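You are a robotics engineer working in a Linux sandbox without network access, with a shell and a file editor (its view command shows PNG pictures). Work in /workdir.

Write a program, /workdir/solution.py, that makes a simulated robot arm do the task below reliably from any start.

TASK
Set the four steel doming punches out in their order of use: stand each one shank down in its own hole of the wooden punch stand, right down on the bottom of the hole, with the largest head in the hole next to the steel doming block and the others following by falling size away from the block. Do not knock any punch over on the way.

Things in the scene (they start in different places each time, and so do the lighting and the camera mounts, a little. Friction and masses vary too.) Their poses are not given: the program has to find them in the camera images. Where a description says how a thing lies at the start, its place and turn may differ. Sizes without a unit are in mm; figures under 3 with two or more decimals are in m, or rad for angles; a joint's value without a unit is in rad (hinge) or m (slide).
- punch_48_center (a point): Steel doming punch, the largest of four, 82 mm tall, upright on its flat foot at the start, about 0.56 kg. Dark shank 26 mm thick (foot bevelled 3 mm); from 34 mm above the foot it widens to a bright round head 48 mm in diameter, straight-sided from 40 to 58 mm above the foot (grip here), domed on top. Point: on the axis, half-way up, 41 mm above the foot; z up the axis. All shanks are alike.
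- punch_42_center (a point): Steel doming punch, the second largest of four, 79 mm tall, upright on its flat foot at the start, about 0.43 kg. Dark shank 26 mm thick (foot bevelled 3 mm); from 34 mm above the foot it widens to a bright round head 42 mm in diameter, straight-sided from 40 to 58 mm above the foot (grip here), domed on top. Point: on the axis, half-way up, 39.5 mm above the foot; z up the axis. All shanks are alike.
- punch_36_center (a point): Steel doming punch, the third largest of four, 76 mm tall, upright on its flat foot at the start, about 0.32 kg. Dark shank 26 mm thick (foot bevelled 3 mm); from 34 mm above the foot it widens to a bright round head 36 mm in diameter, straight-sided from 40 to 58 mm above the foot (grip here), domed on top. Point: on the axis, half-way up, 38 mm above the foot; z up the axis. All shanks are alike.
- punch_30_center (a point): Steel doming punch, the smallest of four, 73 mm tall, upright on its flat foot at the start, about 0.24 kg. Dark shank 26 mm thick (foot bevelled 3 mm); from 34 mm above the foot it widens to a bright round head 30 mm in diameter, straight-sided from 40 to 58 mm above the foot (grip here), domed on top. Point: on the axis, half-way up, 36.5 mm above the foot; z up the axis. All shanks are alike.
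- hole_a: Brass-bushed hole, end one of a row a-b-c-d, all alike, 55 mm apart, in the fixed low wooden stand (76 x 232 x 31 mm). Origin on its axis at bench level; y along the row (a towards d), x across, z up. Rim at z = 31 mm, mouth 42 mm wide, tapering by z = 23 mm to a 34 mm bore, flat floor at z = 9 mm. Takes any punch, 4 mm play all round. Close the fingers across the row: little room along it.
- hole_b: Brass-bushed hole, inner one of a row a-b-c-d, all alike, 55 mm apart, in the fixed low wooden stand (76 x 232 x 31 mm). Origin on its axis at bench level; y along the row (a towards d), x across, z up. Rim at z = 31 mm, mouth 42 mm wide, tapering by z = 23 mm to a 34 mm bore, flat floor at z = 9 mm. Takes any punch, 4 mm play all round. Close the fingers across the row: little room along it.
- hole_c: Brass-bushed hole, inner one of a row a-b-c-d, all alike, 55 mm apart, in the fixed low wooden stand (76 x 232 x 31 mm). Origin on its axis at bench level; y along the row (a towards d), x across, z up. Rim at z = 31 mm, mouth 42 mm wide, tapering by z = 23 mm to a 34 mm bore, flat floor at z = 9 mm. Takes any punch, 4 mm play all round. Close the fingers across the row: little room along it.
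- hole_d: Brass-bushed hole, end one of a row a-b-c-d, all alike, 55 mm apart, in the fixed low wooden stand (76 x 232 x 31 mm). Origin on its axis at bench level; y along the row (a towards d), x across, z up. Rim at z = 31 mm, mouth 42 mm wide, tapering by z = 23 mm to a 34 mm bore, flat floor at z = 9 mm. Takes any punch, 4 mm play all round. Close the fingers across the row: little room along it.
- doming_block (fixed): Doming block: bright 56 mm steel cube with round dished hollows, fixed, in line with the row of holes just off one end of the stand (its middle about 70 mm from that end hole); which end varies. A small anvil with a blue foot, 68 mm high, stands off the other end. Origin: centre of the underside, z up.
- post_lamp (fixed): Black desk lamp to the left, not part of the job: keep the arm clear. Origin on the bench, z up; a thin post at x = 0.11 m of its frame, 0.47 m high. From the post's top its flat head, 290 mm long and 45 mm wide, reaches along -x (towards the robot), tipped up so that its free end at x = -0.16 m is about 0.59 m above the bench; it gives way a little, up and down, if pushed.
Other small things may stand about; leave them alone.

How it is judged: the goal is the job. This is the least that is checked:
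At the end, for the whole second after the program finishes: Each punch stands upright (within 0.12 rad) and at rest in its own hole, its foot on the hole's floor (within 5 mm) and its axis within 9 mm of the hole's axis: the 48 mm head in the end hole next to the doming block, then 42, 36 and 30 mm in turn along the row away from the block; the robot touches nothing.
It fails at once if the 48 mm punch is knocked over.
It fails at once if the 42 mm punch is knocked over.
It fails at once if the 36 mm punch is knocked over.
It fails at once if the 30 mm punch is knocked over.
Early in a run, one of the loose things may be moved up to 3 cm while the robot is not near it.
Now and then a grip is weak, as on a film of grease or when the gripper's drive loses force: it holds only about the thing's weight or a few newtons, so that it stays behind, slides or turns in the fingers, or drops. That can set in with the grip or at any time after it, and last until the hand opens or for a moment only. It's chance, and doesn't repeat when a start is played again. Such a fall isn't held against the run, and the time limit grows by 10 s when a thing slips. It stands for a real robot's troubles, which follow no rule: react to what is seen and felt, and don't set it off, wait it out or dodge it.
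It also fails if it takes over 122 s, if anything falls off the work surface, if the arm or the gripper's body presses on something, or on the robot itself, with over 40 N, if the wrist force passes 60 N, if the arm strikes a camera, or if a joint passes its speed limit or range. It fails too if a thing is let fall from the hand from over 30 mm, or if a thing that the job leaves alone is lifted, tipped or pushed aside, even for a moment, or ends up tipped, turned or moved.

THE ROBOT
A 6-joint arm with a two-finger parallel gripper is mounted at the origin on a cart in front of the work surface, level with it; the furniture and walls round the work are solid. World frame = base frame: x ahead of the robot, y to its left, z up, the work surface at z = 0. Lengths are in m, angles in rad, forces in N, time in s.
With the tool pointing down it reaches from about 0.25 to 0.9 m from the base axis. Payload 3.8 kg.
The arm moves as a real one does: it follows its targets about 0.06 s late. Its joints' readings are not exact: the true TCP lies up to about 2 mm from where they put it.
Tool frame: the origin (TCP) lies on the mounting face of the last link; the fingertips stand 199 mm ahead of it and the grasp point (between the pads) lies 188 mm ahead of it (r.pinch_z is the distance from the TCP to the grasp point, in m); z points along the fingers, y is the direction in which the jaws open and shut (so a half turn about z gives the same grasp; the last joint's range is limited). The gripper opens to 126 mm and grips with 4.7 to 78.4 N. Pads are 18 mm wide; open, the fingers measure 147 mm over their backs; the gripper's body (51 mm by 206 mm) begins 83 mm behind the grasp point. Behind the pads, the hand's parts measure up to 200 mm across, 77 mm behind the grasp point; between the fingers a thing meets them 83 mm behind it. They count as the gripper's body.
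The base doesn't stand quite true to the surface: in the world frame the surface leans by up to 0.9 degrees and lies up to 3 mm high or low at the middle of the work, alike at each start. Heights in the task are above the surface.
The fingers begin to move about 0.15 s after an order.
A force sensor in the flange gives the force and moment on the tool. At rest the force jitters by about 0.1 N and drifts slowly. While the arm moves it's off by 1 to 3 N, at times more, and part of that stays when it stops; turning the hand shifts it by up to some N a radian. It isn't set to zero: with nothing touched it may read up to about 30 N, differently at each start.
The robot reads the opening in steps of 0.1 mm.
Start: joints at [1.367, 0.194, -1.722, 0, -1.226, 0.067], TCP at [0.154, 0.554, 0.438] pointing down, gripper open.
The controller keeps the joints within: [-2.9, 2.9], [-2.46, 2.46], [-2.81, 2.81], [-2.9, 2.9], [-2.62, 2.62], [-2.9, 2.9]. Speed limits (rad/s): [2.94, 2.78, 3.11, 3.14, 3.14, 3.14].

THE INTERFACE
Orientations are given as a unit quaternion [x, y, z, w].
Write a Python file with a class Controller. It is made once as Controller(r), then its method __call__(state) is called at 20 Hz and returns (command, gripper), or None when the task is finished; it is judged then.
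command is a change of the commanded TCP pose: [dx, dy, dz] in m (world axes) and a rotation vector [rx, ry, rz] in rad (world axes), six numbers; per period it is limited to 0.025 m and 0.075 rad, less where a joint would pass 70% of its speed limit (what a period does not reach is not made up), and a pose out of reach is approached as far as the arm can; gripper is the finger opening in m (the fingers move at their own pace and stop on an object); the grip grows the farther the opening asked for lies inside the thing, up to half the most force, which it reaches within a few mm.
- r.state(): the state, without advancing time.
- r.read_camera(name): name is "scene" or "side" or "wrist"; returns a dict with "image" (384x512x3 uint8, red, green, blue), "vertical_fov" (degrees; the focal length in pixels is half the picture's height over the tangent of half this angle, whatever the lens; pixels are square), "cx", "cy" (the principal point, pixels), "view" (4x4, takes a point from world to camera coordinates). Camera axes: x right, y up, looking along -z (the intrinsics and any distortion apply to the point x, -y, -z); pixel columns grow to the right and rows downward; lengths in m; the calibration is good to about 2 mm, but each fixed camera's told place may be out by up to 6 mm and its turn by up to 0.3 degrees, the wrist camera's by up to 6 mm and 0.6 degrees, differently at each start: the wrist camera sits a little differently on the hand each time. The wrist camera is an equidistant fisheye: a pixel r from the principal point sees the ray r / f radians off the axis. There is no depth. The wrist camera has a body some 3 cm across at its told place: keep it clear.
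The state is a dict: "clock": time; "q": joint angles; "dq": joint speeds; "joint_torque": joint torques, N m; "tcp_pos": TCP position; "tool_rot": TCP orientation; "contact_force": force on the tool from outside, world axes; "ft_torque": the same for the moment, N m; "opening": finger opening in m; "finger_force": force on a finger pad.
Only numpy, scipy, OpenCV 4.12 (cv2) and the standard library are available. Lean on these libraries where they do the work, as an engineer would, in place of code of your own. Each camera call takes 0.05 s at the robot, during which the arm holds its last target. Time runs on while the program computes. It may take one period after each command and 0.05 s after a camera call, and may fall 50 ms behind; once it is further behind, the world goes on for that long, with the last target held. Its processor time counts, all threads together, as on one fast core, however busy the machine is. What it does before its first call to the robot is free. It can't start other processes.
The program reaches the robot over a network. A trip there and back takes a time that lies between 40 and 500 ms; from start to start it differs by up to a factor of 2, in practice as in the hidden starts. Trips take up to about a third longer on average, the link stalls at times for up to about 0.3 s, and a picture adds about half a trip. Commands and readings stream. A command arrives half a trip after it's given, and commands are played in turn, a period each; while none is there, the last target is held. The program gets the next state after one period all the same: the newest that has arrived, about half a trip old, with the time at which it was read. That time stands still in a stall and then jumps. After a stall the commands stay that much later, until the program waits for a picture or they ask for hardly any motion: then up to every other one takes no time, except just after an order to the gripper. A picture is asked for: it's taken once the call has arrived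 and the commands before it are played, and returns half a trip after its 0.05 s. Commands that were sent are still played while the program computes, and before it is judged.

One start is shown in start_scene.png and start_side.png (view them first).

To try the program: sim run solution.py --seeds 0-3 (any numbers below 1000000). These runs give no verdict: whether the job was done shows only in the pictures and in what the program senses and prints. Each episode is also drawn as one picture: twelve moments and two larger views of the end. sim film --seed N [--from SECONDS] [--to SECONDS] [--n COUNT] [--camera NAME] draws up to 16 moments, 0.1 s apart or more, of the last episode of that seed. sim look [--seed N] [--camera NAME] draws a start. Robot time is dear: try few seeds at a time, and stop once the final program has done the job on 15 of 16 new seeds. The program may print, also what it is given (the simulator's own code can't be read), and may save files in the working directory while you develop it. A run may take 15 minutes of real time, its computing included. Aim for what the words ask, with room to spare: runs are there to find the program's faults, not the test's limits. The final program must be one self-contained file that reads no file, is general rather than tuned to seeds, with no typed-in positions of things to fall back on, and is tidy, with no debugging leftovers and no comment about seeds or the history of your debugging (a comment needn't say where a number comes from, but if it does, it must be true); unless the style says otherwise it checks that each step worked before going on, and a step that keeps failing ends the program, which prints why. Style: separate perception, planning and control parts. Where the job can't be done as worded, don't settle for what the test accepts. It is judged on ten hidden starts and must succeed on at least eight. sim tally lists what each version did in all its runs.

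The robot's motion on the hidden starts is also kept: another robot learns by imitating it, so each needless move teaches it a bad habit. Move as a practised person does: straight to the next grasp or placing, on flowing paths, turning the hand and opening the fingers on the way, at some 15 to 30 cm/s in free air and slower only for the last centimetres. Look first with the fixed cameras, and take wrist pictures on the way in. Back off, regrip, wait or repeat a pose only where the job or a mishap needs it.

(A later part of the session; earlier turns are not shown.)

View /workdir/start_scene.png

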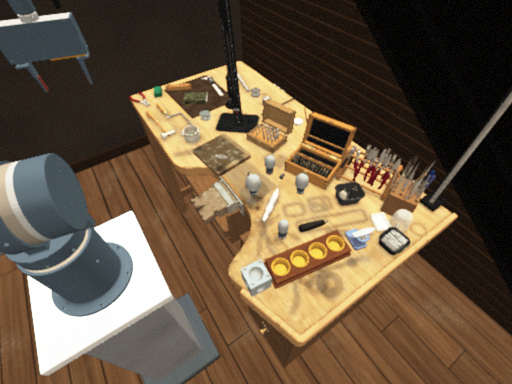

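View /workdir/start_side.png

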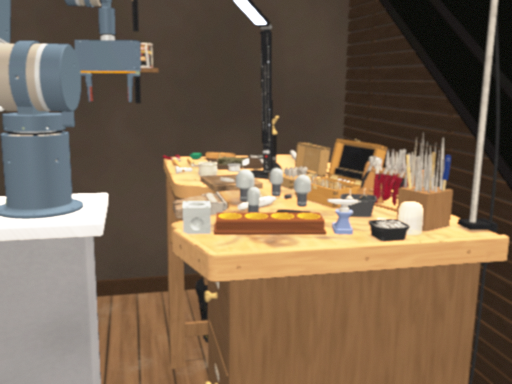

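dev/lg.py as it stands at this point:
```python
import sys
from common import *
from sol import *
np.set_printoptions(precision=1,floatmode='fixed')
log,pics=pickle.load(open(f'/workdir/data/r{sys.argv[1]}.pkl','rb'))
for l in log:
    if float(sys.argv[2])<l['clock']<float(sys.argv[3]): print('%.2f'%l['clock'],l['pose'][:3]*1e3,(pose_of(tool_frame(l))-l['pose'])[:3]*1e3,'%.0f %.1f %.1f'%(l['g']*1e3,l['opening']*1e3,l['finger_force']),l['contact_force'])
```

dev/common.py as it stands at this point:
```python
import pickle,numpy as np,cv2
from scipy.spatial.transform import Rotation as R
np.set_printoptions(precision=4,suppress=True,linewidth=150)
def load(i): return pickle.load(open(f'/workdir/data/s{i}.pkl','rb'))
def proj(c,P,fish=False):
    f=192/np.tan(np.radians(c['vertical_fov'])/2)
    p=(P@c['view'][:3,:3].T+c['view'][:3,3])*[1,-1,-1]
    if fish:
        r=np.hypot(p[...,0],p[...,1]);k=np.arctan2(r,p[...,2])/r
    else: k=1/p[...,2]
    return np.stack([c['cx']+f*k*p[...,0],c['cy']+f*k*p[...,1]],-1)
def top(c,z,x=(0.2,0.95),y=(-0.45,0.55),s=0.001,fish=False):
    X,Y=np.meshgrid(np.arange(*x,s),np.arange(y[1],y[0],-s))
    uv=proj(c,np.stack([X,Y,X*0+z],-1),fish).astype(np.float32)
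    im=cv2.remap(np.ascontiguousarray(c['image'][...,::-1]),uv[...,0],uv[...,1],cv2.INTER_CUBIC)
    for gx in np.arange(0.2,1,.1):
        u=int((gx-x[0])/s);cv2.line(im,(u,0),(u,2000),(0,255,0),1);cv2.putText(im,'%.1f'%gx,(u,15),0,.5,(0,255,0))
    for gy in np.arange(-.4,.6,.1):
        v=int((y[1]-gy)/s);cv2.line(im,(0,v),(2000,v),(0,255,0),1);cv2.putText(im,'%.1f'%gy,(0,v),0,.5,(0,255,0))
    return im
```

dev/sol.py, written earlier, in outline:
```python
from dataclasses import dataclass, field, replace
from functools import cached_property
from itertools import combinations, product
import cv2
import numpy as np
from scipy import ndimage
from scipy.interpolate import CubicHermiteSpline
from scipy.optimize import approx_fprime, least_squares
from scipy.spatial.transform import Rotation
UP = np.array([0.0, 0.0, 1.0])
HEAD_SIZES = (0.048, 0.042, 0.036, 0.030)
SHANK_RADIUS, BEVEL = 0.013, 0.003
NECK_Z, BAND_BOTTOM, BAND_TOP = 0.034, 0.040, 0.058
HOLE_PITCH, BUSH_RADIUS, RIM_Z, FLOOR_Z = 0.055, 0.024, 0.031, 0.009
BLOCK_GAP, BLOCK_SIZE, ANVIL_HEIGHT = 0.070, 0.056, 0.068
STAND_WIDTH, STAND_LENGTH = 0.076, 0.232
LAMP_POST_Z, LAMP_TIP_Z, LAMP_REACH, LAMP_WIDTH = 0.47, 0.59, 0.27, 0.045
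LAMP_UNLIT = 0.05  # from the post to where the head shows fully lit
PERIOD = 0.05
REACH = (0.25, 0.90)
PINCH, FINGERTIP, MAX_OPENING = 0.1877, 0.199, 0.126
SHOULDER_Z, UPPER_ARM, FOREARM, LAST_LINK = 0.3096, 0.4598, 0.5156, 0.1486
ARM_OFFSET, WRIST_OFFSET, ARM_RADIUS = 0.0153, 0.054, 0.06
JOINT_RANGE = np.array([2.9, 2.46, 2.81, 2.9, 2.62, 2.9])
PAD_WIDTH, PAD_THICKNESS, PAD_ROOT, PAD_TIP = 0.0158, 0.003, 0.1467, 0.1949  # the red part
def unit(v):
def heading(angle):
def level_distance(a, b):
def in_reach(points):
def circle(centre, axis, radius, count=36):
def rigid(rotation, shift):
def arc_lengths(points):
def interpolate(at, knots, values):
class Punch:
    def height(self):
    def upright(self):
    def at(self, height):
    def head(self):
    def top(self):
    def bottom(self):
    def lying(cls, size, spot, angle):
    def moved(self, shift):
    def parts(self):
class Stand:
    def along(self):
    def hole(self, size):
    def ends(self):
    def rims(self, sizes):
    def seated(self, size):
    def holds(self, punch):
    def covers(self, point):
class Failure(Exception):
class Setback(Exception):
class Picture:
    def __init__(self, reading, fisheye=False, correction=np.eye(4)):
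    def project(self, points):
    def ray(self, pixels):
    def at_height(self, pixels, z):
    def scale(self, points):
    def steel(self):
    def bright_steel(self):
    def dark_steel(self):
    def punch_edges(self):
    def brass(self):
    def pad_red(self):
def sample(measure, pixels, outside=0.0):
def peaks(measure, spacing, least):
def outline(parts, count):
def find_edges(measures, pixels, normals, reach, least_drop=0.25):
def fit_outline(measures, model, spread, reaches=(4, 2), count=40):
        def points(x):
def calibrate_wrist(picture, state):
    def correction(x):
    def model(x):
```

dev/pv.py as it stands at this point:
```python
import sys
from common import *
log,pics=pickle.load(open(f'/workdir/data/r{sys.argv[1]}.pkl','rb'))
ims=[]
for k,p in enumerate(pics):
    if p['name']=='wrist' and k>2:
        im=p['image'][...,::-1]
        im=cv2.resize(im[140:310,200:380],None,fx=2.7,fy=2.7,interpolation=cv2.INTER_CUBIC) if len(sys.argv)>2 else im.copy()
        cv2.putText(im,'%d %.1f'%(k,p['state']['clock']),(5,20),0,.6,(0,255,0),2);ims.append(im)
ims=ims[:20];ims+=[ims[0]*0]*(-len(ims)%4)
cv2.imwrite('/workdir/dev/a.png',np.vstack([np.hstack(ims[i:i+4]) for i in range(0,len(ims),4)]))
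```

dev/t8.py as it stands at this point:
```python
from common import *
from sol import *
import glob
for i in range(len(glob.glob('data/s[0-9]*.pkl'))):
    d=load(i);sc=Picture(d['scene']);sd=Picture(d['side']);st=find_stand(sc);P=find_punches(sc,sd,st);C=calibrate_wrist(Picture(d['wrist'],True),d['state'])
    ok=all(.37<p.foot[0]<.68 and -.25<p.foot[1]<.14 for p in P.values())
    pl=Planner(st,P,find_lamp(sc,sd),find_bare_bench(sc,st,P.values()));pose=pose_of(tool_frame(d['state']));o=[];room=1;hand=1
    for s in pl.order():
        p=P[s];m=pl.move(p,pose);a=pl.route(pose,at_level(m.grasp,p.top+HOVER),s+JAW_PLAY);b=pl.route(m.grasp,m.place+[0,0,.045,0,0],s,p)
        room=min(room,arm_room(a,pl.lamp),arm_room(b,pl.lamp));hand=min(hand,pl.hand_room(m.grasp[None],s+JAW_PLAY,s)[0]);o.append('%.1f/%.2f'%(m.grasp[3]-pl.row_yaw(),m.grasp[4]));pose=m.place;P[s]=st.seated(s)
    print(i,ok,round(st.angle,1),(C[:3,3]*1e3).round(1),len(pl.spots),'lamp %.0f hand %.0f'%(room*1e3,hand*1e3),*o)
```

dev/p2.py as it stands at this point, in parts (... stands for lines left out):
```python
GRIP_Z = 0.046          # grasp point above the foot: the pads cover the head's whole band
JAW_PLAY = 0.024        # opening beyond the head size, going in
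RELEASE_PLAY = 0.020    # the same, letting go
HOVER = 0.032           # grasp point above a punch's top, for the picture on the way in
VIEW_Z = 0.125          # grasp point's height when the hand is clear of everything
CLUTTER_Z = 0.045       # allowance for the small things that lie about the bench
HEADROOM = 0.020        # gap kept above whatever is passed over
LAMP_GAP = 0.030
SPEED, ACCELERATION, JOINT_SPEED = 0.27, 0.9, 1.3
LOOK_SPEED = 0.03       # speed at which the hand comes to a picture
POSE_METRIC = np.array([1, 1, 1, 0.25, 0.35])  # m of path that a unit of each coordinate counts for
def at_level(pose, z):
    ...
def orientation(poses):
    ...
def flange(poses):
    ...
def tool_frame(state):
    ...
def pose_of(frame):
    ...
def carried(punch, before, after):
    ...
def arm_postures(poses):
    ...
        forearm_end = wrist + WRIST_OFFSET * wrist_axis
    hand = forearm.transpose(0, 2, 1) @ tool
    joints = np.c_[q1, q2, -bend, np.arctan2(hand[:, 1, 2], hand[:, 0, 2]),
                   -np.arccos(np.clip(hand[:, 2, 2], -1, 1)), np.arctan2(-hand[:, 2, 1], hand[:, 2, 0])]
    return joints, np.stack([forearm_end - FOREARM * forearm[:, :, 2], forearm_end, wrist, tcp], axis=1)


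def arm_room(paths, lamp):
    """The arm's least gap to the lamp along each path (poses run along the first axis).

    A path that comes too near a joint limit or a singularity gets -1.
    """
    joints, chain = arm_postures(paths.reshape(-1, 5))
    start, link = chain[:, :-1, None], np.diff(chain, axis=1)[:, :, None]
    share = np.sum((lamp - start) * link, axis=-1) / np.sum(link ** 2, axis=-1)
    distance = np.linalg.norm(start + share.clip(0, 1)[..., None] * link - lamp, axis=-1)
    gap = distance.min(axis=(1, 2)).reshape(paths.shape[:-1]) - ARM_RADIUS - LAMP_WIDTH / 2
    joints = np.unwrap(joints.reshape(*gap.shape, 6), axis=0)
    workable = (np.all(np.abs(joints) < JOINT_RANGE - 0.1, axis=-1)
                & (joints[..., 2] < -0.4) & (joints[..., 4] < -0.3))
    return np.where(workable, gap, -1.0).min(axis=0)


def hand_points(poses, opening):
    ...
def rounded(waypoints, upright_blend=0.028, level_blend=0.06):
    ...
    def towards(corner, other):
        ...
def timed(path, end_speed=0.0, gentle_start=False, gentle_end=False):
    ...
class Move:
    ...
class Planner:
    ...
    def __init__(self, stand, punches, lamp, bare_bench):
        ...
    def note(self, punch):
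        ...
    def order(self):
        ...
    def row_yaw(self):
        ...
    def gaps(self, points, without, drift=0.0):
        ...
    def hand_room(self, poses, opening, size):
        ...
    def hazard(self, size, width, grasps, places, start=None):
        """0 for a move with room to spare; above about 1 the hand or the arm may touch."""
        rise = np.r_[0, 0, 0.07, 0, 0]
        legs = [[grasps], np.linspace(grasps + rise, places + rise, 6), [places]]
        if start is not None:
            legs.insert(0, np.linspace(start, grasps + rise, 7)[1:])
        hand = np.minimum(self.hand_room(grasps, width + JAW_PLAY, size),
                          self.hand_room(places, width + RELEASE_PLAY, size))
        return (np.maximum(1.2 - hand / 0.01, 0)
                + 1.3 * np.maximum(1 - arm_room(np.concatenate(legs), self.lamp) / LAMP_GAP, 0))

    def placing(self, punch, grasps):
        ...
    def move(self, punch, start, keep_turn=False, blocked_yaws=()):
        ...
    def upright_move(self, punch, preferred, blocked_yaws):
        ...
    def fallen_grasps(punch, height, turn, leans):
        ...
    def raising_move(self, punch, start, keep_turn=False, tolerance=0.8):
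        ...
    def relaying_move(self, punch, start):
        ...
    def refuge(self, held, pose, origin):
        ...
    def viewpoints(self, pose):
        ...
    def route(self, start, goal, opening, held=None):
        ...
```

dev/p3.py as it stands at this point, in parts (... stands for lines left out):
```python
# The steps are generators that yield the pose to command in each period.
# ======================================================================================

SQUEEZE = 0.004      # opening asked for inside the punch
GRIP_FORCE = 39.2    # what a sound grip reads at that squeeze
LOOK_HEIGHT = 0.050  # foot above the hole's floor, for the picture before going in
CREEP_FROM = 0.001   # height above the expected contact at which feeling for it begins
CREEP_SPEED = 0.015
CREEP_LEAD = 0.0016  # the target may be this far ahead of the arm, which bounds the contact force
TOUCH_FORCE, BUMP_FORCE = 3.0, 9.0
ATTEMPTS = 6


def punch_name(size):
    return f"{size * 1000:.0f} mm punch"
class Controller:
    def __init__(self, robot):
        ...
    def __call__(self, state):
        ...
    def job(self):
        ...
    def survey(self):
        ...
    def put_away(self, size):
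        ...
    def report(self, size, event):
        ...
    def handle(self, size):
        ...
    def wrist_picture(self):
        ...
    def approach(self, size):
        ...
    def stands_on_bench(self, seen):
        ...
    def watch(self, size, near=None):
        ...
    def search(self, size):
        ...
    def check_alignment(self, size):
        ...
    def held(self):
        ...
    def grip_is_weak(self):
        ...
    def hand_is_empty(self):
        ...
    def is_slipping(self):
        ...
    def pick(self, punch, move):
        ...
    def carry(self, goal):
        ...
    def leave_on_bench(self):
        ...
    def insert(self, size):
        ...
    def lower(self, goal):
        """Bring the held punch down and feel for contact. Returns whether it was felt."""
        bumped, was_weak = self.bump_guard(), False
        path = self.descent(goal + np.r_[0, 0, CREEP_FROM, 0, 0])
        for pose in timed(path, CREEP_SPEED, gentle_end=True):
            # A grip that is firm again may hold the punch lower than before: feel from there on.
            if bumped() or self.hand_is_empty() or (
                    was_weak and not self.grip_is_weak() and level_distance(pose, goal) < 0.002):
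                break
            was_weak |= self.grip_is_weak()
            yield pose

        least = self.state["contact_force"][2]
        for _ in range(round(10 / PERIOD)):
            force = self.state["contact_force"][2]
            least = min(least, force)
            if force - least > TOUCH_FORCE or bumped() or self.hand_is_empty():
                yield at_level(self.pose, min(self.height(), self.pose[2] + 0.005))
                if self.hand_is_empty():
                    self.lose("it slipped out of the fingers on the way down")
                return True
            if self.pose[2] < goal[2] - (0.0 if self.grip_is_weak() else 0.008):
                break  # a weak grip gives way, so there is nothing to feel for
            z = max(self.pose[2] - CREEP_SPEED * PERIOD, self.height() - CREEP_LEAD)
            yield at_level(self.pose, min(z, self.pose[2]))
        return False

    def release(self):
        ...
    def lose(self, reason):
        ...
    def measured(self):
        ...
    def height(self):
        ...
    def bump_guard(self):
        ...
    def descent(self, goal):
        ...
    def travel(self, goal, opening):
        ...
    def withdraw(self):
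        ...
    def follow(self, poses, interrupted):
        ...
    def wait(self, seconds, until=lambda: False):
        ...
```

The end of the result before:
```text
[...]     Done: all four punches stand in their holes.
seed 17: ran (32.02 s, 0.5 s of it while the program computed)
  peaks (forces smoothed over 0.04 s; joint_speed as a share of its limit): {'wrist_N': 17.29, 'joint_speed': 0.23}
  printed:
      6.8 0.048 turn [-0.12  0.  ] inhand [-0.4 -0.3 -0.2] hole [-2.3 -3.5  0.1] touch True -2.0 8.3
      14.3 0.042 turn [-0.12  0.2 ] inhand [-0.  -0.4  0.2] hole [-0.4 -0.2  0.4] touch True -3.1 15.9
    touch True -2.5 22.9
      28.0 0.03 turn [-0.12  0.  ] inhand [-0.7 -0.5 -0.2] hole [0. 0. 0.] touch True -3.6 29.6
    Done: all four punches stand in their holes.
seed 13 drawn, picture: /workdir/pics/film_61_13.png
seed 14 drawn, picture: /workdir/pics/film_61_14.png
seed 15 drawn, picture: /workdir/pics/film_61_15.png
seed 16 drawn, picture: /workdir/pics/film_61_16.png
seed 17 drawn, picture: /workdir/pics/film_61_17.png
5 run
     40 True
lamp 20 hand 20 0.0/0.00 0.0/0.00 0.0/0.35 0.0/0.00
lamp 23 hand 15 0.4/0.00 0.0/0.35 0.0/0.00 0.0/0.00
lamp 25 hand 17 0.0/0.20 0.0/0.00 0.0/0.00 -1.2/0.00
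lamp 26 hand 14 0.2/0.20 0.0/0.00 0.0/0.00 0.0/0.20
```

```bash
cd /workdir; python3 dev/lg.py 16 24.3 30 | cut -d']' -f1,3,4 | awk 'NR%2==0'; cat > dev/prof.py <<'E'
import sys
from common import *
from sol import *
ims=[]
for s in sys.argv[1:]:
    log,pics=pickle.load(open(f'/workdir/data/r{s}.pkl','rb'));T,i=np.unique([l['clock'] for l in log],return_index=True);log=[log[k] for k in i];P=np.array([pose_of(tool_frame(l)) for l in log])
    im=np.full((300,1900,3),255,np.uint8);v=np.linalg.norm(np.gradient(P[:,:3],T,axis=0),axis=1)
    for y,c in((v*800,(0,0,255)),(P[:,2]*1000,(255,0,0)),(np.array([l['opening'] for l in log])*1000,(0,150,0)),(P[:,3]*40+230,(0,0,0))):cv2.polylines(im,[np.int32(np.c_[T*55,295-y])],False,c)
    ims.append(im)
cv2.imwrite('dev/b.png',np.vstack(ims))
E
python3 dev/prof.py 13 14 15 16; python3 dev/pv.py 13
```

View /workdir/dev/b.png

View /workdir/dev/a.png

```text
24.39 [622.6 118.9  44.8] 44 49.3 0.1 [-1.2  4.2  1.0]
24.49 [622.6 118.9  48.0] 44 46.9 39.2 [-1.7  5.0  2.3]
24.60 [622.6 118.9  55.8] 44 46.9 39.2 [-1.3  5.7  1.9]
24.70 [622.6 118.9  56.8] 44 47.0 22.6 [ 0.0  6.3 -2.1]
24.80 [622.6 118.9  51.0] 44 47.0 22.4 [-1.7  4.1 -1.3]
24.90 [622.6 118.9  46.6] 44 46.9 22.4 [-4.2  3.2 -0.6]
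25.00 [622.6 118.9  44.8] 44 47.0 22.4 [-3.3  2.1  2.9]
25.09 [622.6 118.9  44.8] 67 47.0 22.4 [-2.0  2.7  3.3]
25.20 [622.6 118.9  44.8] 67 47.0 22.4 [-2.2  2.1  3.4]
25.30 [622.4 118.5  45.2] 44 53.2 0.0 [-1.3  4.3  1.2]
25.52 [621.8 117.5  46.2] 44 66.8 0.0 [-1.4  3.8  1.2]
25.62 [621.8 117.5  46.2] 44 66.7 0.0 [-1.3  3.7  1.3]
25.71 [621.8 117.5  46.2] 44 53.1 0.0 [-1.2  3.9  1.2]
25.81 [621.8 117.5  47.0] 44 46.8 39.2 [-1.0  3.3  6.6]
25.92 [621.8 117.5  52.8] 44 46.8 39.2 [-0.0  4.1  4.4]
26.01 [621.8 117.5  62.2] 44 46.8 39.2 [-1.3  3.6 -7.1]
26.12 [621.8 117.5  76.1] 44 46.8 39.2 [-1.4  5.1 -6.3]
26.22 [621.8 117.5  94.8] 44 46.8 39.2 [-1.7  3.6 -7.2]
26.32 [619.5 113.2 107.7] 44 46.8 39.2 [-0.9  3.7 -7.1]
26.42 [612.8 100.6 116.8] 44 46.8 39.2 [-0.5  4.4 -4.7]
26.52 [601.2  79.0 121.5] 44 46.8 39.2 [ 1.3  7.7 -5.1]
26.62 [588.6  55.5 122.1] 44 46.8 39.2 [-0.3  4.9 -4.9]
26.72 [576.0  32.0 122.1] 44 46.8 39.2 [-0.8  4.9 -5.5]
26.82 [563.4   8.5 122.1] 44 46.8 39.2 [-0.5  4.1 -5.1]
26.91 [550.8 -15.1 122.1] 44 46.8 39.2 [-0.6  4.4 -5.9]
27.01 [539.0 -38.0 122.1] 44 46.8 39.2 [-1.2  3.9 -5.9]
27.11 [531.6 -58.2 122.1] 44 46.8 39.2 [-1.6  4.4 -5.0]
27.22 [527.8 -76.5 122.1] 44 46.8 39.2 [-2.0  3.3 -6.0]
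27.31 [526.7 -93.7 122.1] 44 46.8 39.2 [-1.2  4.4 -5.6]
27.42 [ 527.7 -110.6  122.1] 44 46.8 39.2 [-3.2  3.8 -6.9]
27.52 [ 531.0 -127.9  122.1] 44 46.8 39.2 [-1.8  4.5 -5.4]
27.62 [ 536.4 -146.0  122.1] 44 46.8 39.2 [-1.1  4.1 -5.1]
27.71 [ 542.6 -165.5  122.1] 44 46.8 39.2 [-1.9  4.8 -4.8]
27.82 [ 549.4 -187.1  122.1] 44 46.8 39.2 [-1.1  4.6 -5.8]
27.91 [ 557.2 -211.5  122.1] 44 46.8 39.2 [-2.0  4.7 -5.6]
28.01 [ 565.2 -237.0  122.1] 44 46.8 39.2 [-2.3  5.0 -5.6]
28.12 [ 573.3 -262.4  122.0] 44 46.8 39.2 [-1.5  4.4 -7.2]
28.22 [ 580.8 -285.9  120.7] 44 46.8 39.2 [-1.4  2.7 -6.1]
28.32 [ 585.6 -301.3  117.9] 44 46.8 39.2 [-0.8  3.8 -4.6]
28.41 [ 587.4 -306.7  112.1] 44 46.8 39.2 [-0.6  1.8 -5.9]
28.51 [ 587.4 -306.7  104.8] 44 46.8 39.2 [-0.1  1.0 -4.3]
28.73 [ 587.3 -307.1  100.5] 44 46.8 39.2 [-0.9  3.4 -5.6]
28.83 [ 587.0 -307.9   87.5] 44 46.8 39.2 [-1.3  3.7 -4.4]
28.93 [ 586.9 -308.2   74.3] 44 46.8 39.2 [-0.9  3.3 -3.6]
29.03 [ 586.9 -308.3   65.3] 44 46.8 39.2 [-1.4  3.5 -6.0]
29.13 [ 586.9 -308.3   59.2] 44 46.8 39.2 [-1.4  3.6 -5.9]
29.23 [ 586.9 -308.3   55.3] 44 46.8 39.2 [-1.2  3.7 -5.1]
29.33 [ 586.9 -308.3   54.2] 44 46.8 39.2 [-1.0  3.9 -6.0]
29.43 [ 586.9 -308.3   54.2] 44 46.8 39.2 [-1.6  3.5 -5.6]
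29.53 [ 586.9 -308.3   54.1] 44 46.8 39.2 [-1.6  3.4 -5.4]
29.63 [ 586.9 -308.3   54.1] 44 46.8 39.2 [-1.5  2.9 -5.1]
29.73 [ 586.9 -308.3   54.1] 44 46.8 39.2 [-1.2  3.1 -5.2]
29.83 [ 586.9 -308.3   54.1] 44 46.8 39.2 [-1.8  3.5 -5.2]
29.93 [ 586.9 -308.3   54.1] 44 46.8 39.2 [-1.5  2.9 -5.1]
```

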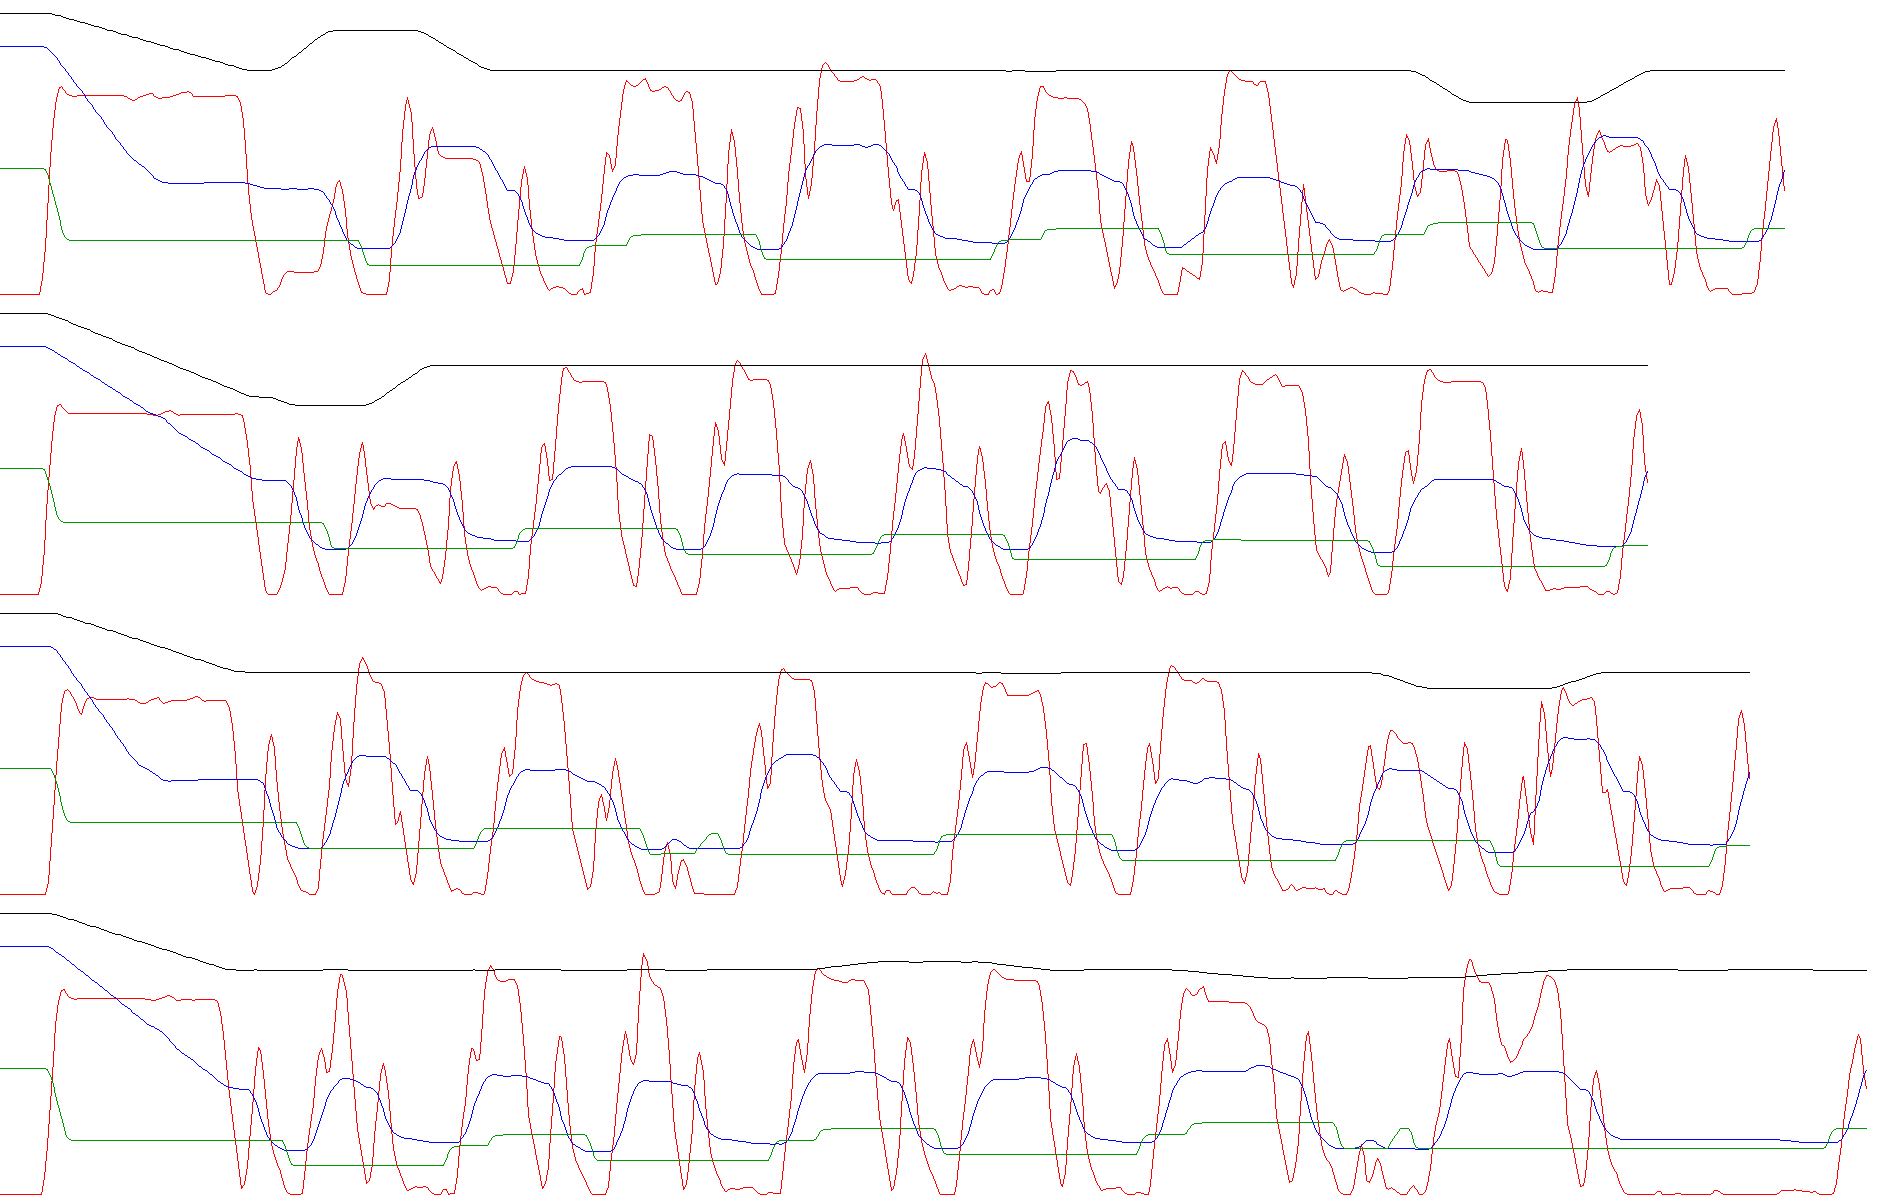

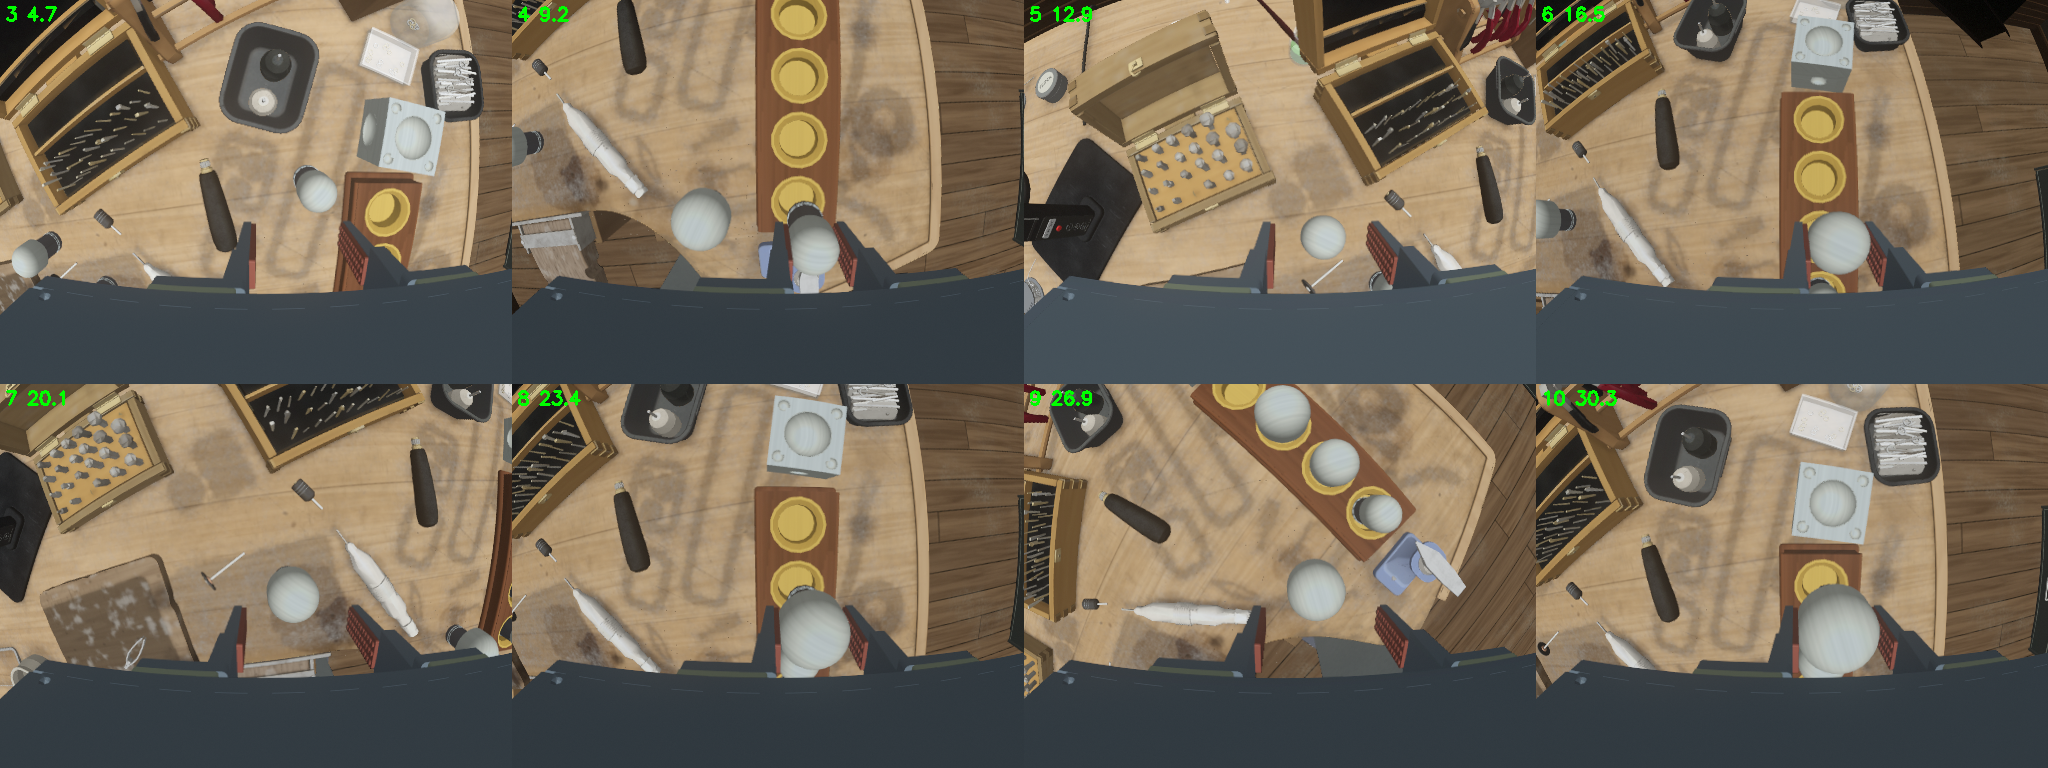

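```bash
cd /workdir; cat > dev/t12.py <<'E'
from common import *
from sol import *
d=load(16);sc=Picture(d['scene']);sd=Picture(d['side']);st=find_stand(sc);P=find_punches(sc,sd,st);pl=Planner(st,{s:st.seated(s) for s in HEAD_SIZES},find_lamp(sc,sd),find_bare_bench(sc,st,P.values()))
for s in(.048,.03):
 for xy in((.622,.119),(.6,.135),(.58,.12),(.64,.1),(.56,.1),(.6,.09),(.53,.06)):
    p=pl.punches[s]=Punch(s,np.r_[xy,0]);m=pl.move(p,None);b=pl.route(m.grasp,m.place+[0,0,.05,0,0],s,p);a=pl.route(m.place*[1,1,1,1,0],at_level(m.grasp,p.top+HOVER),s+.024)
    n=unit(np.cross(UP,(m.place-m.grasp)[:3]));print(xy,m.grasp[3:],[(round(np.abs((x[:,:3]-m.grasp[:3])@n).max(),3),arm_room(x,pl.lamp).round(3),arm_postures(x)[0][:,4].max().round(2),len(timed(x))) for x in(a,b)])
E
python3 dev/t12.py | sed 's/np.float64//g'
python3 - <<'E'
def rep(s,a,b):
    assert a in s,a
    return s.replace(a,b)
s=open('dev/p2.py').read()
s=rep(s,"def arm_room(paths, lamp):","def arm_room(paths, lamp, least_wrist_bend=0.24):")
s=rep(s,"(joints[..., 4] < -0.3)","(joints[..., 4] < -least_wrist_bend)")
s=rep(s,'''        return (np.maximum(1.2 - hand / 0.01, 0)
                + 1.3 * np.maximum(1 - arm_room(np.concatenate(legs), self.lamp) / LAMP_GAP, 0))
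''','''        arm = arm_room(np.concatenate(legs), self.lamp, least_wrist_bend=0.33)
        return np.maximum(1.2 - hand / 0.01, 0) + 1.3 * np.maximum(1 - arm / LAMP_GAP, 0)
''')
open('dev/p2.py','w').write(s)
s=open('dev/p3.py').read()
import re
s=re.sub(r"CREEP_FROM = .*\n","",s)
s=rep(s,'''        path = self.descent(goal + np.r_[0, 0, CREEP_FROM, 0, 0])
        for pose in timed(path, CREEP''','''        for pose in timed(self.descent(goal), CREEP''')
s=rep(s,"else 0.008)","else 0.010)")
s=rep(s,'''            z = max(self.pose[2] - CREEP_SPEED * PERIOD, self.height() - CREEP_LEAD)
            yield at_level(self.pose, min(z, self.pose[2]))
''','''            speed = (self.pose[2] - self.height() + CREEP_LEAD) / PERIOD
            yield at_level(self.pose, self.pose[2] - np.clip(speed, 0.003, CREEP_SPEED) * PERIOD)
''')
s=re.sub(r"CREEP_SPEED = 0.015\n","CREEP_SPEED = 0.015  # when feeling for contact\n",s)
s=re.sub(r"CREEP_LEAD = .*\n","CREEP_LEAD = 0.0016  # how far the target then runs ahead of the arm, which sets the contact force\n",s)
open('dev/p3.py','w').write(s)
E
cat dev/p1.py dev/p2.py dev/p3.py > dev/sol.py; echo; python3 dev/t12.py | sed 's/np.float64//g'; python3 dev/t8.py | grep -o 'lamp.*' | sort -k2 -n | head -3;  python3 dev/t8.py | grep -o 'hand.*' | sort -k2 -n | head -3; awk 'length>104' dev/sol.py; cat dev/p3.py
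```

```text
(0.622, 0.119) [-0.3262  0.5   ] [((0.0), (0.054), (-0.49), 47), ((0.0), (0.072), (-0.3), 49)]
(0.6, 0.135) [-0.1262  0.35  ] [((0.0), (0.03), (-0.56), 46), ((0.0), (0.04), (-0.42), 46)]
(0.58, 0.12) [-0.1262  0.35  ] [((0.0), (0.043), (-0.55), 44), ((0.0), (0.054), (-0.4), 45)]
(0.64, 0.1) [-0.3262  0.5   ] [((0.0), (0.049), (-0.48), 46), ((0.0), (0.062), (-0.31), 48)]
(0.56, 0.1) [-0.1262  0.35  ] [((0.0), (0.058), (-0.54), 43), ((0.0), (0.069), (-0.38), 43)]
(0.6, 0.09) [-0.1262  0.35  ] [((0.0), (0.039), (-0.54), 42), ((0.0), (0.048), (-0.4), 43)]
(0.53, 0.06) [-0.1262  0.2   ] [((0.0), (0.046), (-0.7), 41), ((0.0), (0.057), (-0.55), 41)]
(0.622, 0.119) [-0.3262  0.5   ] [((0.0), (0.065), (-0.48), 49), ((0.0), (0.059), (-0.38), 58)]
(0.6, 0.135) [-0.1262  0.35  ] [((0.0), (0.035), (-0.55), 48), ((0.0), (0.026), (-0.42), 53)]
(0.58, 0.12) [0.2738 0.35  ] [((0.0), (0.042), (-0.5), 47), ((0.0), (0.034), (-0.37), 52)]
(0.64, 0.1) [-0.3262  0.5   ] [((0.0), (0.055), (-0.46), 49), ((0.0), (0.048), (-0.36), 57)]
(0.56, 0.1) [0.8738 0.2   ] [((0.0), (0.028), (-0.78), 49), ((0.0), (0.023), (-0.66), 55)]
(0.6, 0.09) [-0.1262  0.35  ] [((0.0), (0.041), (-0.53), 45), ((0.0), (0.032), (-0.4), 50)]
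(0.53, 0.06) [-0.1262  0.2   ] [((0.0), (0.05), (-0.68), 40), ((0.0), (0.04), (-0.55), 46)]

(0.622, 0.119) [0.8738 0.35  ] [((0.0), (0.033), (-0.72), 49), ((0.0), (0.039), (-0.6), 50)]
(0.6, 0.135) [-0.1262  0.35  ] [((0.0), (0.03), (-0.56), 46), ((0.0), (0.04), (-0.42), 46)]
(0.58, 0.12) [-0.1262  0.35  ] [((0.0), (0.043), (-0.55), 44), ((0.0), (0.054), (-0.4), 45)]
(0.64, 0.1) [0.6738 0.35  ] [((0.0), (0.035), (-0.66), 47), ((0.0), (0.041), (-0.54), 47)]
(0.56, 0.1) [-0.1262  0.35  ] [((0.0), (0.058), (-0.54), 43), ((0.0), (0.069), (-0.38), 43)]
(0.6, 0.09) [-0.1262  0.35  ] [((0.0), (0.039), (-0.54), 42), ((0.0), (0.048), (-0.4), 43)]
(0.53, 0.06) [-0.1262  0.2   ] [((0.0), (0.046), (-0.7), 41), ((0.0), (0.057), (-0.55), 41)]
(0.622, 0.119) [0.8738 0.35  ] [((0.0), (0.034), (-0.7), 52), ((0.0), (0.031), (-0.58), 57)]
(0.6, 0.135) [-0.1262  0.35  ] [((0.0), (0.035), (-0.55), 48), ((0.0), (0.026), (-0.42), 53)]
(0.58, 0.12) [0.2738 0.35  ] [((0.0), (0.042), (-0.5), 47), ((0.0), (0.034), (-0.37), 52)]
(0.64, 0.1) [0.6738 0.35  ] [((0.0), (0.036), (-0.65), 50), ((0.0), (0.033), (-0.54), 55)]
(0.56, 0.1) [0.8738 0.2   ] [((0.0), (0.028), (-0.78), 49), ((0.0), (0.023), (-0.66), 55)]
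(0.6, 0.09) [-0.1262  0.35  ] [((0.0), (0.041), (-0.53), 45), ((0.0), (0.032), (-0.4), 50)]
(0.53, 0.06) [-0.1262  0.2   ] [((0.0), (0.05), (-0.68), 40), ((0.0), (0.04), (-0.55), 46)]
lamp 20 hand 20 0.0/0.00 0.0/0.00 0.0/0.35 0.0/0.00
lamp 23 hand 15 0.4/0.00 0.0/0.35 0.0/0.00 0.0/0.00
lamp 25 hand 17 0.0/0.20 0.0/0.00 0.0/0.00 -1.2/0.00
hand 11 0.0/0.00 0.0/0.00 0.0/0.00 0.0/0.35
hand 12 -0.8/0.00 0.0/0.00 0.0/0.00 0.0/0.20
hand 13 0.0/0.00 0.0/0.00 0.0/0.00 0.0/0.00
            return self.upright_move(punch, start[3:] if keep_turn else (self.row_yaw(), 0), blocked_yaws)


# ======================================================================================
# Control
#
# The steps are generators that yield the pose to command in each period.
# ======================================================================================

SQUEEZE = 0.004      # opening asked for inside the punch
GRIP_FORCE = 39.2    # what a sound grip reads at that squeeze
LOOK_HEIGHT = 0.050  # foot above the hole's floor, for the picture before going in
CREEP_SPEED = 0.015  # when feeling for contact
CREEP_LEAD = 0.0016  # how far the target then runs ahead of the arm, which sets the contact force
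TOUCH_FORCE, BUMP_FORCE = 3.0, 9.0
ATTEMPTS = 6


def punch_name(size):
    return f"{size * 1000:.0f} mm punch"


class Controller:
    def __init__(self, robot):
        self.robot = robot
        self.state = robot.state()
        self.pose, self.velocity = self.measured(), np.zeros(5)
        self.tcp = np.array(self.state["tcp_pos"])
        self.tool = Rotation.from_quat(self.state["tool_rot"])
        self.opening = self.state["opening"]
        self.offset = np.zeros(5)   # measured less commanded pose, at rest
        self.plan = self.wrist_correction = self.wrist_mount = self.stand_in_scene = None
        self.grip = None            # a held punch and the commanded pose at which it was there
        self.lost, self.seated = set(), set()
        self.blocked_yaws = []
        self.steps = self.job()

    def __call__(self, state):
        self.state = state
        try:
            pose = next(self.steps)
        except StopIteration:
            return None
        except Failure as failure:
            print(f"Stopped: {failure}")
            return None
        self.pose, self.velocity = pose, pose - self.pose
        tcp, tool = flange(pose), orientation(pose)
        command = np.r_[tcp - self.tcp, (tool * self.tool.inv()).as_rotvec()]
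        self.tcp, self.tool = tcp, tool
        return command, self.opening

    # ---- The job ----

    def job(self):
        self.survey()
        for size in self.plan.order():
            yield from self.put_away(size)
        yield from self.withdraw()
        scene = Picture(self.robot.read_camera("scene"))
        for size in self.plan.order():
            if not seen_in_hole(scene, self.stand_in_scene, size):
                self.lost.add(size)
                self.seated.discard(size)
                yield from self.put_away(size)
                yield from self.withdraw()
        print("Done: all four punches stand in their holes.")

    def survey(self):
        for _ in range(ATTEMPTS):
            scene, side, wrist = (Picture(self.robot.read_camera(name), name == "wrist")
                                  for name in ("scene", "side", "wrist"))
            try:
                state = self.robot.state()
                self.wrist_correction = calibrate_wrist(wrist, state)
                self.wrist_mount = self.wrist_correction @ wrist.view @ tool_frame(state)
                self.stand_in_scene = find_stand(scene)
                punches = find_punches(scene, side, self.stand_in_scene)
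                self.plan = Planner(self.stand_in_scene, punches, find_lamp(scene, side),
                                    find_bare_bench(scene, self.stand_in_scene, punches.values()))
                return
            except Failure as failure:
                reason = failure
        raise reason

    def put_away(self, size):
        self.blocked_yaws = []
        for _ in range(ATTEMPTS):
            try:
                yield from self.handle(size)
            except Setback as setback:
                self.report(size, setback)
            except Failure as failure:
                raise Failure(f"{punch_name(size)}: {failure}") from None
            if size in self.seated:
                return
        raise Failure(f"{punch_name(size)}: not in its hole after {ATTEMPTS} attempts")

    def report(self, size, event):
        print(f"{self.state['clock']:.1f} s, {punch_name(size)}: {event}")

    def handle(self, size):
        """One attempt: go to the punch, look, pick it up and place it."""
        plan = self.plan
        if size in self.lost:
            yield from self.search(size)
        else:
            yield from self.approach(size)
        if plan.stand.holds(plan.punches[size]):
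            self.seated.add(size)
            return
        move = plan.move(plan.punches[size], self.pose, True, self.blocked_yaws)
        yield from self.pick(plan.punches[size], move)
        if move.into_hole:
            yield from self.carry(move.place + np.r_[0, 0, LOOK_HEIGHT, 0, 0])
            yield from self.insert(size)
        else:
            yield from self.carry(move.place + np.r_[0, 0, 0.02, 0, 0])
            yield from self.lower(move.place)
            yield from self.leave_on_bench()

    # ---- Looking ----

    def wrist_picture(self):
        return Picture(self.robot.read_camera("wrist"), True, self.wrist_correction)

    def approach(self, size):
        """Go to just above a punch, unless the hand is already round it, and find it from there."""
        punch = self.plan.punches[size]
        move = self.plan.move(punch, self.pose, False, self.blocked_yaws)
        if not (punch.upright and np.linalg.norm(move.grasp[:3] - self.pose[:3]) < 0.008):
            yield from self.travel(at_level(move.grasp, punch.top + HOVER), move.width + JAW_PLAY)
        if punch.upright:
            seen = standing_near(self.wrist_picture(), punch.foot, 0.11)
            for other in seen.values():
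                if other.size == size or self.stands_on_bench(other):
                    self.plan.note(other)
            if size in seen:
                return
        if not (yield from self.watch(size, punch.head)):
            self.lost.add(size)
            raise Setback("it is not where it was")

    def stands_on_bench(self, seen):
        """Whether a sighting is of a punch that stands on the bench, so that its size reads true."""
        known = min(self.plan.punches.values(), key=lambda punch: level_distance(punch.head, seen.head))
        return (known.upright and level_distance(known.head, seen.head) < 0.045
                and not self.seated & {known.size, seen.size})

    def watch(self, size, near=None):
        """Find a punch however it lies, and see that it has come to rest."""
        others = [punch for punch in self.plan.punches.values() if punch.size != size]
        for _ in range(15):
            punch = find_stray(self.wrist_picture(), size, self.plan.stand, others, near)
            if punch is None:
                return False
            self.plan.punches[size] = punch
            if near is not None and level_distance(near, punch.head) < 0.0015:
                return True
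            near = punch.head
            yield from self.wait(0.2)
        return False

    def search(self, size):
        for viewpoint in self.plan.viewpoints(self.pose):
            yield from self.travel(viewpoint, MAX_OPENING)
            yield from self.wait(1.0, lambda: self.state["opening"] > 0.9 * MAX_OPENING)
            if (yield from self.watch(size)):
                self.lost.discard(size)
                if not self.plan.stand.holds(self.plan.punches[size]):
                    yield from self.approach(size)
                return
        raise Failure("it is nowhere to be seen")

    def check_alignment(self, size):
        """Measure the holes, and how the punch sits in the fingers."""
        wrist, plan = self.wrist_picture(), self.plan
        ahead = plan.order()[plan.order().index(size) + 1:]
        if len(ahead) >= 2:
            stand, support = fit_stand(wrist, plan.stand, ahead, 0.004, (12, 6, 2))
            if support > 0.6:
                plan.stand = stand
        hand = pose_of(np.linalg.solve(wrist.view, self.wrist_mount)) - self.offset
        expected = carried(*self.grip, hand)
        seen = find_in_hand(wrist, expected)
        if seen is not None:
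            shift = seen.foot - expected.foot
            shift[2] *= shift[2] < -0.002  # it can only slide down; less than this is noise
            self.grip = expected.moved(shift), hand

    # ---- Handling ----

    def held(self):
        return carried(*self.grip, self.pose)

    def grip_is_weak(self):
        return self.state["finger_force"] < 0.95 * GRIP_FORCE

    def hand_is_empty(self):
        return self.state["finger_force"] < 0.5

    def is_slipping(self):
        return self.grip_is_weak() and not self.hand_is_empty()

    def pick(self, punch, move):
        grasp = move.grasp - self.offset * [0, 0, 1, 0, 0]
        poses = timed(self.descent(grasp), gentle_end=True)
        if (yield from self.follow(poses[:-3], self.bump_guard())):
            self.blocked_yaws.append(grasp[3])
            yield from self.withdraw()
            raise Setback("the fingers met something on the way down")
        self.opening = move.width - SQUEEZE  # the fingers set off as the arm arrives
        yield from poses[-3:]
        yield from self.wait(1.5, lambda: not self.hand_is_empty())
        yield from self.wait(0.1, lambda: not self.grip_is_weak())  # the force takes a period to build
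        if self.hand_is_empty() or abs(self.state["opening"] - move.width) > 0.003:
            yield from self.release()
            yield from self.withdraw()
            raise Setback("the fingers did not close on it properly")
        self.offset = self.measured() - self.pose
        self.offset[3] = np.sin(self.offset[3])  # the measured yaw may differ by a whole turn
        centring = orientation(self.pose).apply([0.0, 1.0, 0.0])
        centring *= centring @ (self.pose[:3] + self.offset[:3] - move.grasp[:3])
        self.grip = punch.moved(centring), self.pose

    def carry(self, goal):
        """Take the held punch to the goal; while the grip is weak, make for the nearest refuge."""
        origin = self.held()
        while True:
            path = self.plan.route(self.pose, goal, self.opening, self.held())
            if not (yield from self.follow(timed(path, LOOK_SPEED, gentle_start=True),
                                           self.grip_is_weak)):
                return
            if level_distance(self.pose[:3], goal[:3]) < 0.03:  # the goal itself is the nearest
                if not (yield from self.follow(timed(self.descent(goal), LOOK_SPEED),
                                               self.hand_is_empty)):
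                    return
            elif self.is_slipping():
                path = self.descent(self.plan.refuge(self.held(), self.pose, origin))
                if not (yield from self.follow(timed(path, gentle_end=True),
                                               lambda: not self.is_slipping())):
                    yield from self.leave_on_bench()
                    raise Setback("the grip went weak, so it was set down to be gripped afresh")
            if self.hand_is_empty():
                self.lose("it slipped out of the fingers")
            self.report(origin.size, "the grip went weak for a moment")

    def leave_on_bench(self):
        punch = self.held()
        self.plan.punches[punch.size] = punch
        yield from self.release()

    def insert(self, size):
        """Lower the punch until its foot is felt on the floor of the hole, and let go."""
        for _ in range(3):
            self.check_alignment(size)
            goal = self.plan.placing(self.held(), self.pose)
            touched = yield from self.lower(goal)
            if not touched:
                yield from self.release()
                self.lose("the floor of the hole was not felt")
            if self.pose[2] - goal[2] < 0.005:
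                yield from self.release()
                self.plan.punches[size] = self.plan.stand.seated(size)
                self.seated.add(size)
                return
            yield from timed(rounded([self.pose, goal + np.r_[0, 0, LOOK_HEIGHT, 0, 0]]))
        raise Failure("it does not go down to the floor of its hole")

    def lower(self, goal):
        """Bring the held punch down and feel for contact. Returns whether it was felt."""
        bumped, was_weak = self.bump_guard(), False
        for pose in timed(self.descent(goal), CREEP_SPEED, gentle_end=True):
            # A grip that is firm again may hold the punch lower than before: feel from there on.
            if bumped() or self.hand_is_empty() or (
                    was_weak and not self.grip_is_weak() and level_distance(pose, goal) < 0.002):
                break
            was_weak |= self.grip_is_weak()
            yield pose

        least = self.state["contact_force"][2]
        for _ in range(round(10 / PERIOD)):
            force = self.state["contact_force"][2]
            least = min(least, force)
            if force - least > TOUCH_FORCE or bumped() or self.hand_is_empty():
                yield at_level(self.pose, min(self.height(), self.pose[2] + 0.005))
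                if self.hand_is_empty():
                    self.lose("it slipped out of the fingers on the way down")
                return True
            if self.pose[2] < goal[2] - (0.0 if self.grip_is_weak() else 0.010):
                break  # a weak grip gives way, so there is nothing to feel for
            speed = (self.pose[2] - self.height() + CREEP_LEAD) / PERIOD
            yield at_level(self.pose, self.pose[2] - np.clip(speed, 0.003, CREEP_SPEED) * PERIOD)
        return False

    def release(self):
        clear = self.state["opening"] + 0.004
        self.opening = self.state["opening"] + RELEASE_PLAY
        if not (yield from self.wait(2.0, lambda: self.state["opening"] > clear)):
            raise Failure("the fingers do not open")

    def lose(self, reason):
        self.lost.add(self.grip[0].size)
        raise Setback(reason)

    # ---- Moving ----

    def measured(self):
        return pose_of(tool_frame(self.state))

    def height(self):
        """The measured height of the grasp point, as a command."""
        return self.measured()[2] - self.offset[2]

    def bump_guard(self):
        free = self.state["contact_force"][2]
        return lambda: self.state["contact_force"][2] - free > BUMP_FORCE

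    def descent(self, goal):
        """A path down to the goal; the larger the sideways correction, the higher it is made."""
        shift = np.linalg.norm(at_level(goal - self.pose, 0) * POSE_METRIC)
        drop = np.clip(0.5 - shift / 0.04, 0, 0.4) * (self.pose[2] - goal[2])
        return rounded([self.pose, at_level(goal, self.pose[2] - drop), goal])

    def travel(self, goal, opening):
        """Take the empty hand to a pose, setting the fingers once they are clear."""
        poses = timed(self.plan.route(self.pose, goal, max(opening, self.opening)), LOOK_SPEED,
                      gentle_start=self.pose[2] < VIEW_Z)
        clear = min(poses[:, 2].max() - 0.005, VIEW_Z)
        for pose in poses:
            if pose[2] > clear:
                self.opening = opening
            yield pose

    def withdraw(self):
        yield from timed(rounded([self.pose, at_level(self.pose, max(self.pose[2], VIEW_Z))]),
                         gentle_start=True)

    def follow(self, poses, interrupted):
        """Play poses until interrupted() holds. Returns whether it did."""
        for pose in poses:
            if interrupted():
                if self.velocity[2] > -0.002:  # ease off, but stop dead on the way down
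                    yield self.pose + 0.5 * self.velocity
                return True
            yield pose
        return False

    def wait(self, seconds, until=lambda: False):
        """Hold still for a time or until a condition holds. Returns whether it does."""
        end = self.state["clock"] + seconds
        while self.state["clock"] < end and not until():
            yield self.pose
        return until()
```

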